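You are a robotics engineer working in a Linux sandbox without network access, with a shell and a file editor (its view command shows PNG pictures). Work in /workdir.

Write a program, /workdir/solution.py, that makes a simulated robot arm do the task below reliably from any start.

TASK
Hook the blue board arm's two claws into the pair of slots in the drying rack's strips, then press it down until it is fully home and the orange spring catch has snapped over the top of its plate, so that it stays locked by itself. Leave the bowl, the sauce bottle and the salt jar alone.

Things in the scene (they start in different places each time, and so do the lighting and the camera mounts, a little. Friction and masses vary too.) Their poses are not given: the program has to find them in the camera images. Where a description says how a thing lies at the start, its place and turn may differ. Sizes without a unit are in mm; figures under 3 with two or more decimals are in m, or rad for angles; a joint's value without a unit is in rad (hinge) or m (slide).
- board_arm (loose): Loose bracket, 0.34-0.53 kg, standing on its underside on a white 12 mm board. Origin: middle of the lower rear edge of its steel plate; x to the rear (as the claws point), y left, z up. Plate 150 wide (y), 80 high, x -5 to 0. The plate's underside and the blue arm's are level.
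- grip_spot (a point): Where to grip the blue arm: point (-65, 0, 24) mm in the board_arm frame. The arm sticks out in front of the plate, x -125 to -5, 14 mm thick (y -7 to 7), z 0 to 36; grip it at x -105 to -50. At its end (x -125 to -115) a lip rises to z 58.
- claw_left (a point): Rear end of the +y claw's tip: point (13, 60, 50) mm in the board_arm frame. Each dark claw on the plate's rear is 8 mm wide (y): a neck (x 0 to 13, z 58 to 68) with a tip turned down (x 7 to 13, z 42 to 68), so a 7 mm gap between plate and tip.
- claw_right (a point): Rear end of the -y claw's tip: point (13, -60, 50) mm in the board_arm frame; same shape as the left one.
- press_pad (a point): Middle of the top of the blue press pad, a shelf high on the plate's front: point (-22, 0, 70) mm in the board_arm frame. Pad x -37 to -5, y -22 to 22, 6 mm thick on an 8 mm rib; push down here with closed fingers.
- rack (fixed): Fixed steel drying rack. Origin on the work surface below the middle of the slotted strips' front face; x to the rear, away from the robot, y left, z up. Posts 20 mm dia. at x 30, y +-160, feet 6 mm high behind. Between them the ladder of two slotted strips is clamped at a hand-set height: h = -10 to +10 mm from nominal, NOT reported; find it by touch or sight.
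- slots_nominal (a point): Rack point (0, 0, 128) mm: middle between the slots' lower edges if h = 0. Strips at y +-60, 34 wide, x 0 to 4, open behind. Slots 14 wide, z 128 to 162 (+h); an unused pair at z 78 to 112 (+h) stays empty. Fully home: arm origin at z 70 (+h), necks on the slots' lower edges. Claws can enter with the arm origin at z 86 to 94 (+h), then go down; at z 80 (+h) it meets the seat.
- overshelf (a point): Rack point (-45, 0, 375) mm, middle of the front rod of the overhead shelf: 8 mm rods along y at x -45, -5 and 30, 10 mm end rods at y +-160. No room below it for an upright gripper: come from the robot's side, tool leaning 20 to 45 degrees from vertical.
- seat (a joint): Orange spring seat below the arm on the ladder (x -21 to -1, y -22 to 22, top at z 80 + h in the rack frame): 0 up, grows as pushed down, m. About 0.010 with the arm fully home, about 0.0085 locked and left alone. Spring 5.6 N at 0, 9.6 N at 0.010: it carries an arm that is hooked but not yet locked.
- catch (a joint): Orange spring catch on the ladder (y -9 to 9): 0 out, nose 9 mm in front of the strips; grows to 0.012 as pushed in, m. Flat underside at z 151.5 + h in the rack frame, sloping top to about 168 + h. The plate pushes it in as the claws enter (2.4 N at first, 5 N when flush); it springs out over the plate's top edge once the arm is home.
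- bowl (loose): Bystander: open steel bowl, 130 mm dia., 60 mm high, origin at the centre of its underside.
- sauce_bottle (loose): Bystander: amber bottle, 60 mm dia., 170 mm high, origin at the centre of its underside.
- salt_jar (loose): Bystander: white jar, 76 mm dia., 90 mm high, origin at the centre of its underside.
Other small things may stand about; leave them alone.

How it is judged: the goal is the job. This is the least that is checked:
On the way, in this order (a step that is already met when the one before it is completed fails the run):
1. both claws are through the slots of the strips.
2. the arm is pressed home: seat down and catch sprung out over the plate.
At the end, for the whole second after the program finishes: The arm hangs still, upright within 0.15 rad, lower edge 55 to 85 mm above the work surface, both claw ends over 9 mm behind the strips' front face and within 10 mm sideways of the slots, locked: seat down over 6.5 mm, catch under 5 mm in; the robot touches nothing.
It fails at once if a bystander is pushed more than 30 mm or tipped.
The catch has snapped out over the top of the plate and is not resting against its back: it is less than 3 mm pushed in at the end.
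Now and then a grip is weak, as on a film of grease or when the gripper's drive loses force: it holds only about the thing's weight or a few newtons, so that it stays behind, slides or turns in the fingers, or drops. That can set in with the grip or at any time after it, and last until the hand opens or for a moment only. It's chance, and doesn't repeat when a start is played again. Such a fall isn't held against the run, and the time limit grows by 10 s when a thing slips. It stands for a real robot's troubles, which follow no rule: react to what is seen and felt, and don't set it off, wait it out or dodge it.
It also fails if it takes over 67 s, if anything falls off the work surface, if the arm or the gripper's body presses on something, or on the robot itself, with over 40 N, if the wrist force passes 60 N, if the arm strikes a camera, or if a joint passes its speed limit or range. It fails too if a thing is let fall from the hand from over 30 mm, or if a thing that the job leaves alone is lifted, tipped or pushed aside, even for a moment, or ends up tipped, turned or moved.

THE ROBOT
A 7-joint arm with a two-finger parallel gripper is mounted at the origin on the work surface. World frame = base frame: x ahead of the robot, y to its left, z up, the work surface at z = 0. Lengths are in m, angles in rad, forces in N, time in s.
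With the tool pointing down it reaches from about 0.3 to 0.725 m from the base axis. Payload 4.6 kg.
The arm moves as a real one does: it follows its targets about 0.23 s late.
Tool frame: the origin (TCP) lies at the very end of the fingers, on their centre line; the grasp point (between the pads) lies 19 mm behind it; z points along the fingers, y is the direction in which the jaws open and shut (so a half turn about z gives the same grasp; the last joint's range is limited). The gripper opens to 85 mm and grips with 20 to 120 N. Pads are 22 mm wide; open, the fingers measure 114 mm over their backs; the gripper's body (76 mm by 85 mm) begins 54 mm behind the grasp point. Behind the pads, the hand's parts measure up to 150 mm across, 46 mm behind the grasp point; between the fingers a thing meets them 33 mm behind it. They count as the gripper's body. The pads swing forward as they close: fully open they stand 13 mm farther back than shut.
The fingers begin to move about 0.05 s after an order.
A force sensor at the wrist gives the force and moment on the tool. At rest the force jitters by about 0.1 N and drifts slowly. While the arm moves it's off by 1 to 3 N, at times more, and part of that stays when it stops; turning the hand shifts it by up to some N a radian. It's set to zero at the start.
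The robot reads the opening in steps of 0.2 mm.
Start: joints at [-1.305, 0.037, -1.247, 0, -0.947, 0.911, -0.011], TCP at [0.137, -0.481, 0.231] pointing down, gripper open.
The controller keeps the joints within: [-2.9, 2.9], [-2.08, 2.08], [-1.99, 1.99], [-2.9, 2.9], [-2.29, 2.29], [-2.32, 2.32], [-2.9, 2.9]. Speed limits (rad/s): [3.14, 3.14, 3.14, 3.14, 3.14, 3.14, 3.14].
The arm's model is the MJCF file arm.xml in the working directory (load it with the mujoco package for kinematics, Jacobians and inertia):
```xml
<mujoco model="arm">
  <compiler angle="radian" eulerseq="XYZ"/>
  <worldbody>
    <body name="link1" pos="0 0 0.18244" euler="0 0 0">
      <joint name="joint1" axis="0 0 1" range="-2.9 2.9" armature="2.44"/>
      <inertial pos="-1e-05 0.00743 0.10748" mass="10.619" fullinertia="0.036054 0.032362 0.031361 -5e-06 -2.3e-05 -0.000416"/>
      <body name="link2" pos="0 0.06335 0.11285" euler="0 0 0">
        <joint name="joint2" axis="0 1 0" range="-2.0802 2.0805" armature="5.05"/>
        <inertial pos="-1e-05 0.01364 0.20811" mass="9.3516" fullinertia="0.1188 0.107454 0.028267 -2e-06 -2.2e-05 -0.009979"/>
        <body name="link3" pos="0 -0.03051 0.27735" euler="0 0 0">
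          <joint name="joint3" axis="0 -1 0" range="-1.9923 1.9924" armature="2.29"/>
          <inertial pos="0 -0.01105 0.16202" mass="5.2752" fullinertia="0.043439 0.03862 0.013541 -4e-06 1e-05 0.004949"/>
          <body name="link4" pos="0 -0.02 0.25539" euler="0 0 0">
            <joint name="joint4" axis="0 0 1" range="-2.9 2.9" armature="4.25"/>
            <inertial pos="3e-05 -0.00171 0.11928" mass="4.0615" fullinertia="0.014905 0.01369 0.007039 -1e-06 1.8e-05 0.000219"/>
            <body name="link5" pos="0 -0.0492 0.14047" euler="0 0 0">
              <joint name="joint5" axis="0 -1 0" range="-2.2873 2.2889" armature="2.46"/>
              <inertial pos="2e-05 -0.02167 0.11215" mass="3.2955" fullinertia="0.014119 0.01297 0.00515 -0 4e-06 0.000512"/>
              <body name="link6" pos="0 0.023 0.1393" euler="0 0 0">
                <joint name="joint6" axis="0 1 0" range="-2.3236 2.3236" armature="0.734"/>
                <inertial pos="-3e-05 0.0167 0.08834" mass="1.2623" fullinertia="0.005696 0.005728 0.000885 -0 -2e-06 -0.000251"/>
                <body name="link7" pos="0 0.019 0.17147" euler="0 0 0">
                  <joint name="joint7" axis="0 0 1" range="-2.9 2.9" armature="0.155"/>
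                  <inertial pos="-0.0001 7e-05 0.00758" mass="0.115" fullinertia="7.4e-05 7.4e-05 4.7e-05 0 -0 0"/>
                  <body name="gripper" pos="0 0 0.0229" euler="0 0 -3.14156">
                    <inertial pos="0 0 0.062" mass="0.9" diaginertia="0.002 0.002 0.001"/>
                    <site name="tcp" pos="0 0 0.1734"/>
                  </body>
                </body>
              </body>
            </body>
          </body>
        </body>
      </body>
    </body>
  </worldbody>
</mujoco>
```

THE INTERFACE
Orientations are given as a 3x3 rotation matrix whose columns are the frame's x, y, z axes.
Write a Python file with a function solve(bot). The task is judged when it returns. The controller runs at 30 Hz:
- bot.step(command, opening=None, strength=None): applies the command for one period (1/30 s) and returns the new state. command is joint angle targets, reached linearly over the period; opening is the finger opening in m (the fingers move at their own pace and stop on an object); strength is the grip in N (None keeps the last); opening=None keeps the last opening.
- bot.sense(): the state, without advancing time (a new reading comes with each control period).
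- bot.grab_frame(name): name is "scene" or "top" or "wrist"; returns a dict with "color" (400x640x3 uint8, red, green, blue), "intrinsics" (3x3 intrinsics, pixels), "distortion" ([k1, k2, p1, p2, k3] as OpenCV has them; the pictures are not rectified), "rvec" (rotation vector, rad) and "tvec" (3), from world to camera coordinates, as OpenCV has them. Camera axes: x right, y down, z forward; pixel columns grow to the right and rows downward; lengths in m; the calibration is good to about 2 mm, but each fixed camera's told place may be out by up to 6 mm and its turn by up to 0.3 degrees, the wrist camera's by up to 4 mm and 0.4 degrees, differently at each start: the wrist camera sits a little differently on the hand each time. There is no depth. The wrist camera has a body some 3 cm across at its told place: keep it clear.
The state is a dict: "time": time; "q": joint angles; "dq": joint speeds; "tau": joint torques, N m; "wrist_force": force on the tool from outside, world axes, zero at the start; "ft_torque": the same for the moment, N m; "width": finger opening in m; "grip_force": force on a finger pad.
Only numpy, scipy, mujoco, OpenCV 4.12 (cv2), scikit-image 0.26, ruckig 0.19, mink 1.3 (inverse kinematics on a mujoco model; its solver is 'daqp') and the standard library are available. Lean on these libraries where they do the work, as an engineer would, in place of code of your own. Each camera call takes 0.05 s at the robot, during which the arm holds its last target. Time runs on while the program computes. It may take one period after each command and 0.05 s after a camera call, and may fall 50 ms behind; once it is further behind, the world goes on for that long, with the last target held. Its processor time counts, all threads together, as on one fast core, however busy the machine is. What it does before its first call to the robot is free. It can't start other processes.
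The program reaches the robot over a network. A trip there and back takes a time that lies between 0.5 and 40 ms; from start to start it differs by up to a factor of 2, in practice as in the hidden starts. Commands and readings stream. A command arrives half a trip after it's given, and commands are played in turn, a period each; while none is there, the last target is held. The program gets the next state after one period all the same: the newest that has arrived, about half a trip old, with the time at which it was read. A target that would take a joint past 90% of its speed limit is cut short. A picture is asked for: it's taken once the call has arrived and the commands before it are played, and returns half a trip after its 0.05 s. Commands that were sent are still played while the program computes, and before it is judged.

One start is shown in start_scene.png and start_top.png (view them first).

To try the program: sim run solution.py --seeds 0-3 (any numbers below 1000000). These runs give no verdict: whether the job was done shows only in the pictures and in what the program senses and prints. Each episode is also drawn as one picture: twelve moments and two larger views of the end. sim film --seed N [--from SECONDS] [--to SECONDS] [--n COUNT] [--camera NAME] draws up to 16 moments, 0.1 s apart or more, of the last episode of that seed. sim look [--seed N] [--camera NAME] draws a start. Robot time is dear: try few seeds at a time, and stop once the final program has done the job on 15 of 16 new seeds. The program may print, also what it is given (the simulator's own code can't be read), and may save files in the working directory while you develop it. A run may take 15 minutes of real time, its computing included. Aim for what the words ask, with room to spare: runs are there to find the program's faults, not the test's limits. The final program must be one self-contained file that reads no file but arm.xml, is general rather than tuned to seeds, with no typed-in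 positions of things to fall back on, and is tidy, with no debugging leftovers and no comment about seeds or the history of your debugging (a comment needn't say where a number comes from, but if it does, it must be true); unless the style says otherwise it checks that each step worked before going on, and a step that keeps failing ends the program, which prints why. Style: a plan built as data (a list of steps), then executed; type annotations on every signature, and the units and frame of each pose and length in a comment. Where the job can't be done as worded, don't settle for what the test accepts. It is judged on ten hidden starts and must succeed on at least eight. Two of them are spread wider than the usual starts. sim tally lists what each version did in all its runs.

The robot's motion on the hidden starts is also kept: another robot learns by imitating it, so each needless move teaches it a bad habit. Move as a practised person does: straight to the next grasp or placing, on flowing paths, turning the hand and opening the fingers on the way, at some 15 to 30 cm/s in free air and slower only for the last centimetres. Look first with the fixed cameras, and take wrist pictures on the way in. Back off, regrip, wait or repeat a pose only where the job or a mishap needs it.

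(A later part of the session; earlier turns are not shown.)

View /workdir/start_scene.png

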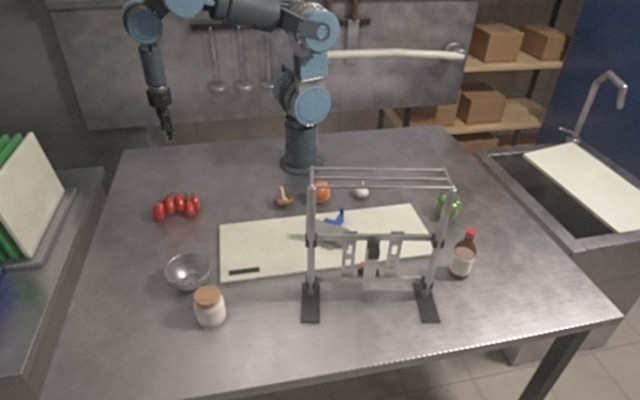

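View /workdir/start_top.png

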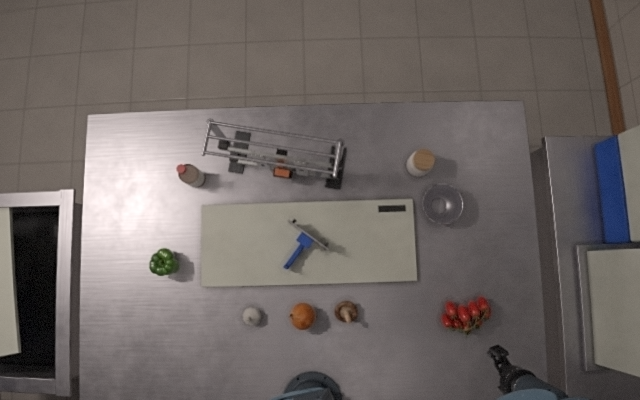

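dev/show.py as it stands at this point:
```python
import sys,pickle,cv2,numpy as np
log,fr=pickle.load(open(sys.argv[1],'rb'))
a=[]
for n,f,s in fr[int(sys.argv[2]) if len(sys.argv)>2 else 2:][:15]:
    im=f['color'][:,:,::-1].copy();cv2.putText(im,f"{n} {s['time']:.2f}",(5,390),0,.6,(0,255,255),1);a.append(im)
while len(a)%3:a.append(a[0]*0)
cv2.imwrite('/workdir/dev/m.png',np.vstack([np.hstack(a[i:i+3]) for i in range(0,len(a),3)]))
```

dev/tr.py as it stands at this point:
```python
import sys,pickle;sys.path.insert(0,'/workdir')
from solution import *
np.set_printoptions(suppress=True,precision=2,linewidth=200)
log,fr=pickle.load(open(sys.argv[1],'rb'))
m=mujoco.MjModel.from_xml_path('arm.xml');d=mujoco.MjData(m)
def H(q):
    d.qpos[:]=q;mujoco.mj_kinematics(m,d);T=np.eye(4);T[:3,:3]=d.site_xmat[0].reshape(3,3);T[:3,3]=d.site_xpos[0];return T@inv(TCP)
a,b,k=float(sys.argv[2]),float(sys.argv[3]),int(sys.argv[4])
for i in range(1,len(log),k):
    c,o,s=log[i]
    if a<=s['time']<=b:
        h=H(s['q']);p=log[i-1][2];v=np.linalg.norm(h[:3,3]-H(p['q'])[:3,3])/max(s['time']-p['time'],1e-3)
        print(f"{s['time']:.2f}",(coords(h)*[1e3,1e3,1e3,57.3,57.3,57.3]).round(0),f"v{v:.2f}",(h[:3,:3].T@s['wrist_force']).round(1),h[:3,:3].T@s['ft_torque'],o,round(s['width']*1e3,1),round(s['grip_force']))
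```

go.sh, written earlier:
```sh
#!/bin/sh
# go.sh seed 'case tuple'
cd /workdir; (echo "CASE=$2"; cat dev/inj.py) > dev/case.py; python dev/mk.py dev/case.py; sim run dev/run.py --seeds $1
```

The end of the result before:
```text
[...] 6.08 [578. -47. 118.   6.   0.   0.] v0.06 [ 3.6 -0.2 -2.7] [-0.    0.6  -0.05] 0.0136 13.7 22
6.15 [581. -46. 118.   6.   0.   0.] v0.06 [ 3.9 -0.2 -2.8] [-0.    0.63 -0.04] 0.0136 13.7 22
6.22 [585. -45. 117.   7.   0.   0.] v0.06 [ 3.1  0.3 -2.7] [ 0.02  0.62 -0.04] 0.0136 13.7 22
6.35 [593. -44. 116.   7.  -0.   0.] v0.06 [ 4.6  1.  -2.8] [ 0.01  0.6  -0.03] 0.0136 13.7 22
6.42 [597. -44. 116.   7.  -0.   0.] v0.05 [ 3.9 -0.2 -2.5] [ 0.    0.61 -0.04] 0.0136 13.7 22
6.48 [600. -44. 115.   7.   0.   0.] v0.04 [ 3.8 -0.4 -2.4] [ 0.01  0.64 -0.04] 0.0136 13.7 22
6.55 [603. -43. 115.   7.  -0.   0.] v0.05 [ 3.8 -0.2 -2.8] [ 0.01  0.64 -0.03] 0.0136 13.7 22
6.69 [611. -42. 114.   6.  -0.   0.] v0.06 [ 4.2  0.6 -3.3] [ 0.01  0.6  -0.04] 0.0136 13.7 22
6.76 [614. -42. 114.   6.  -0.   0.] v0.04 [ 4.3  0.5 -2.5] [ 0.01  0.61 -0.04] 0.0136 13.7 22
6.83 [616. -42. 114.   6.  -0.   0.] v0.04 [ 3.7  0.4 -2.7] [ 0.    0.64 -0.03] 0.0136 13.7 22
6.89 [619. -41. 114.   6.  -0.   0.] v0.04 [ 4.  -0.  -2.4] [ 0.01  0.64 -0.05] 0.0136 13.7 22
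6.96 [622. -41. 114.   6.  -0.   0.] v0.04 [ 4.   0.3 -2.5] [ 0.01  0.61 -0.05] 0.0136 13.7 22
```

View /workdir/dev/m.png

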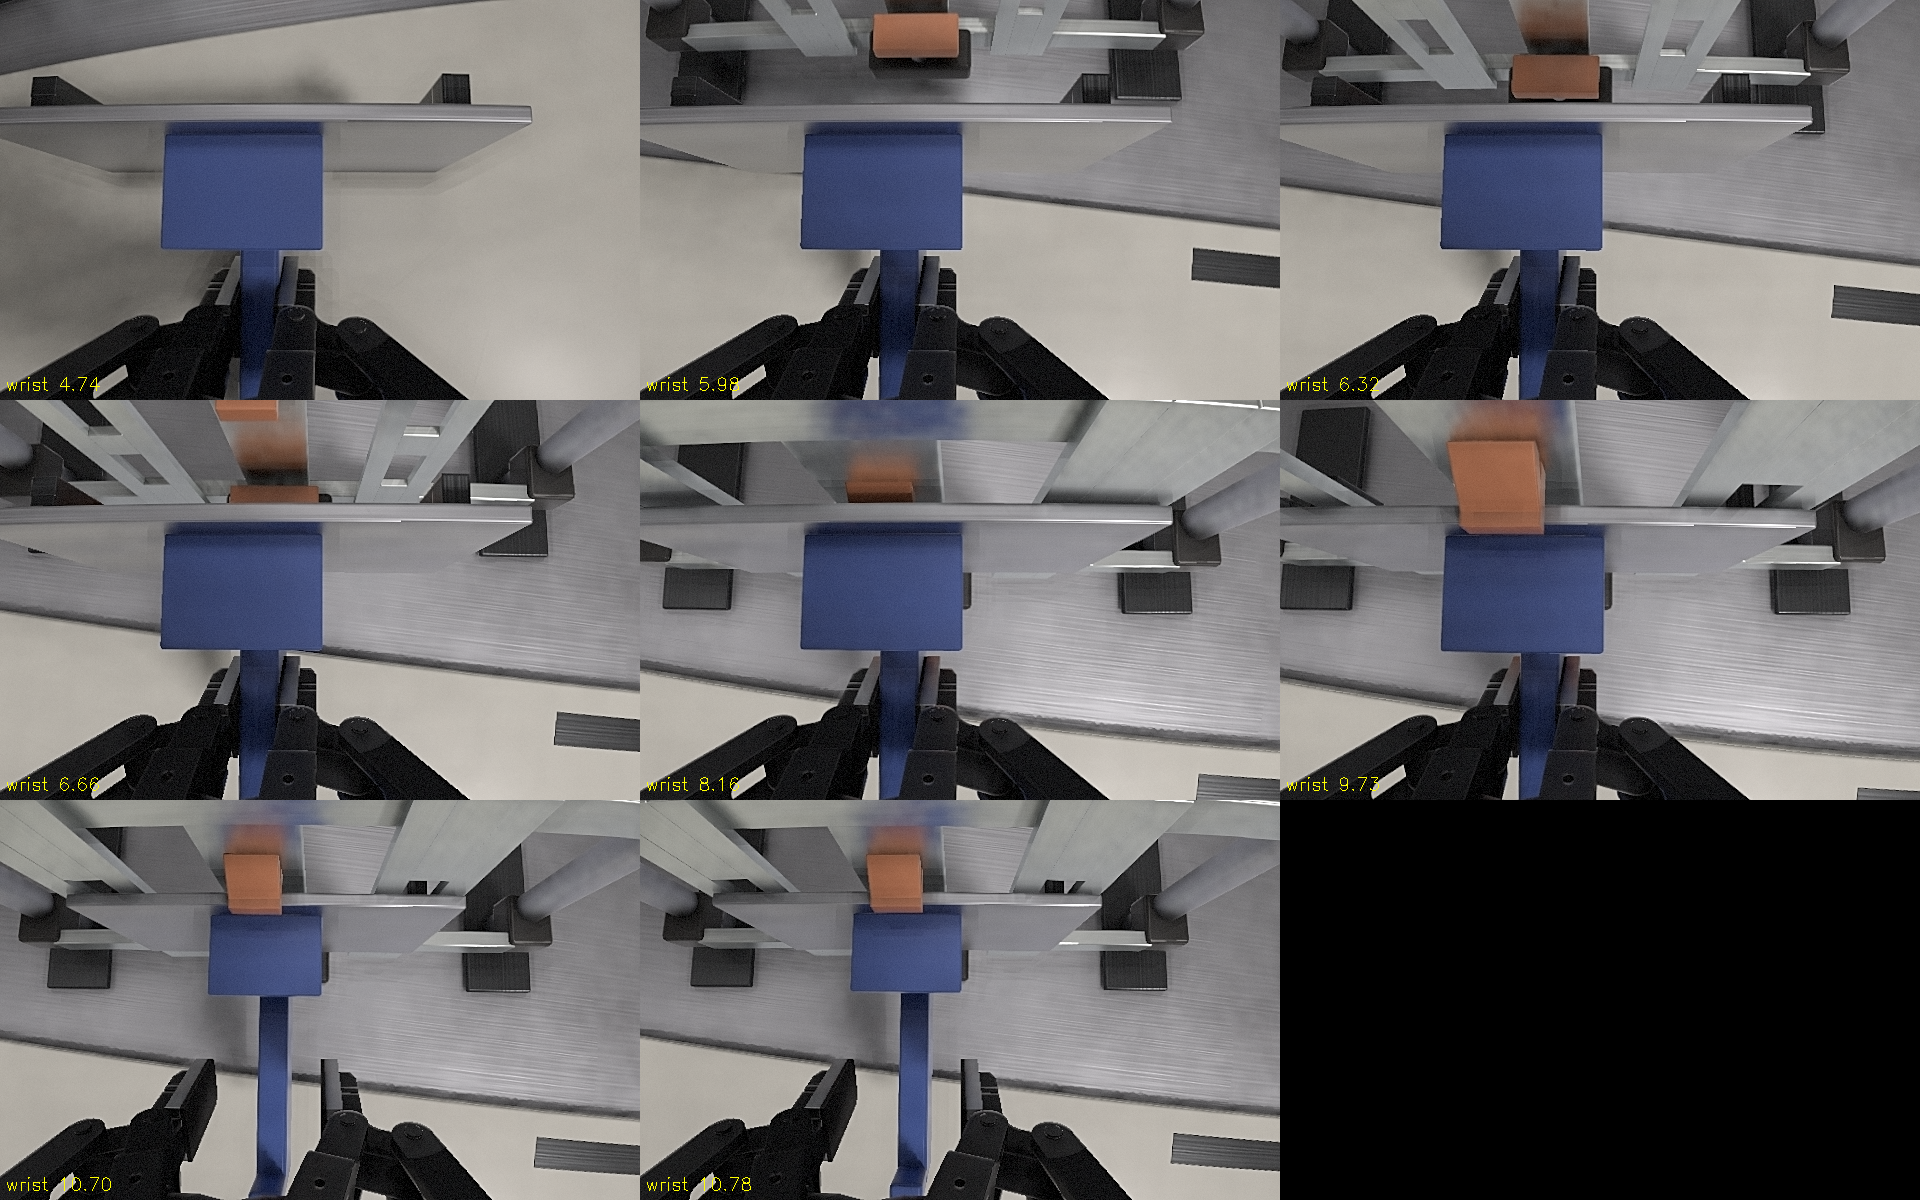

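```bash
cd /workdir; dev/go.sh 8 '("line up with the slots",0.0,0.0141,9,True)'; f=$(ls -t dev/logs/*|head -1); python dev/show.py $f 4;  python dev/tr.py $f 5.7 7 2
```

View /workdir/dev/m.png

```text
seed 8: ran (18.68 s, 1.25 s of it while the program computed)
  peaks (forces smoothed over 0.04 s; joint_speed as a share of its limit): {'wrist_N': 27.74, 'joint_speed': 0.41}
  printed:
    /workdir/dev/logs/16618813085.pkl
    survey 0.95 [ 0.554 -0.022  0.012 -0.153 -0.     0.   ] [ 0.704 -0.034  0.     0.114]
    0.0 reach over the bracket
      bracket 0.93 [553.2 -16.6  12.   -9.2   0.    0. ]
    3.19 come down round the arm
      bracket 0.84 [552.9 -19.3  12.   -9.4   0.   -0. ]
    4.3 grip the arm
      hold 0.97 [-58.   -0.1  25.1   0.1  -0.    0. ]
    4.6 carry to the rack
    5.77 line up with the slots
    INJECT ('line up with the slots', 0.0, 0.0141, 9, True) 5.77 [-92.   2.  91.]
      grip 0.86 0.4  rack 0.96 [704.6 -32.   -0.3   6.2] [-84.4   0.4  92.8]
    5.9 s, line up with the slots: the bracket's weight has left the hand
    6.38 let go
    6.64 look for the bracket
      search [0.24 0.21 0.21 0.7  0.22 0.38] [678.2 -96.5  20.2  -3.5  -2.4  15.4]
    7.84 reach over the bracket
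      bracket 0.78 [679.6 -95.8  21.5  -2.9  -3.6  15.9]
    9.88 come down round the arm
      bracket 0.67 [682.1 -94.9  22.4  -2.3  -4.1  16.2]
    10.94 grip the arm
      hold 0.94 [-58.1   0.2  25.1  -0.1  -0.1  -0. ]
    11.24 carry to the rack
    12.35 line up with the slots
      grip 0.82 0.3  rack 0.92 [706.8 -31.3  -0.2   6.4] [-76.1  -6.1  88.5]
      grip 0.87 0.4  rack 0.83 [706.6 -31.2  -0.3   6.3] [-58.4  -0.7  91.9]
      grip 0.91 0.5  rack 0.95 [706.4 -31.2  -0.3   6.3] [-42.2  -0.2  90.4]
    13.39 put the claws through
      grip 0.97 0.8  through [-2.   0.1 89.4] [-3.5  0.3 -0.2]
    14.59 lower onto the seat
    15.49 press home
      home [-0.1 -0.6 68.7] [-19.1  -1.1  21.1]
      catch [[0.57 0.58 0.57 0.58 0.58 0.58]]
    16.26 let go
    16.5 leave the bracket
      locked True [-0.2 -0.9 70.5 -0.  -0.3 -0. ]
      catch [[0.53 0.54 0.55 0.56 0.58 0.58]]
    The bracket is home and the catch is out over its plate.
seed 8 drawn, picture: /workdir/pics/film_14_8.png
1 run
5.73 [550. -45. 115.   5.   0.   0.] v0.16 [ 3.4  0.3 -2.8] [-0.01  0.58 -0.05] 0.0 12.4 107
5.80 [559. -46. 117.   6.   0.   0.] v0.14 [ 4.8  1.2 -2.6] [-0.01  0.58 -0.06] 0.0141 12.4 107
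5.94 [574. -47. 118.   6.  -0.   0.] v0.10 [4.2 0.  1.1] [ 0.    0.25 -0.05] 0.0141 14.0 0
6.01 [578. -47. 119.   6.  -0.  -0.] v0.06 [4.7 0.  1. ] [ 0.01  0.22 -0.04] 0.0141 14.0 0
6.08 [580. -47. 119.   6.  -0.  -0.] v0.00 [ 4.3 -0.5  0.2] [-0.02  0.22 -0.04] 0.0141 14.0 0
6.14 [578. -46. 119.   6.  -0.   0.] v0.02 [ 3.8 -0.3  0.6] [ 0.01  0.26 -0.03] 0.0141 14.0 0
6.21 [577. -46. 119.   6.  -0.   0.] v0.02 [ 3.4 -0.   1. ] [ 0.01  0.27 -0.04] 0.0 14.0 0
6.28 [576. -46. 119.   6.  -0.   0.] v0.01 [ 3.7 -0.   0.3] [ 0.02  0.27 -0.04] 0.0 5.8 0
6.34 [575. -47. 119.   6.  -0.   0.] v0.01 [4.1 0.6 0.7] [ 0.01  0.27 -0.04] 0.0 0.2 0
6.41 [575. -47. 119.   6.  -0.   0.] v0.01 [3.9 0.2 0.9] [ 0.01  0.27 -0.04] 0.044 0.0 0
6.47 [574. -47. 119.   6.  -0.   0.] v0.00 [4.  0.1 0.9] [ 0.01  0.28 -0.04] 0.044 3.6 0
6.54 [574. -47. 119.   6.  -0.   0.] v0.00 [4.  0.1 0.6] [-0.    0.27 -0.04] 0.044 13.4 0
6.61 [574. -47. 119.   6.  -0.   0.] v0.00 [ 3.9 -0.1  0.8] [ 0.    0.28 -0.04] 0.044 23.3 0
6.67 [574. -47. 119.   6.  -0.   0.] v0.00 [3.9 0.2 0.6] [ 0.01  0.26 -0.04] 0.07 33.3 0
6.74 [574. -47. 118.   6.  -0.   0.] v0.00 [4.  0.  0.8] [ 0.01  0.27 -0.04] 0.07 43.2 0
6.81 [574. -47. 118.   6.  -0.   0.] v0.00 [ 3.7 -0.2  0.4] [ 0.    0.27 -0.03] 0.07 53.1 0
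6.88 [573. -47. 119.   6.  -0.   0.] v0.01 [ 3.9 -0.4  0.5] [ 0.01  0.27 -0.05] 0.07 62.9 0
6.94 [573. -47. 120.   6.  -0.   0.] v0.03 [4.2 0.2 0.4] [ 0.01  0.27 -0.04] 0.07 69.8 0
```

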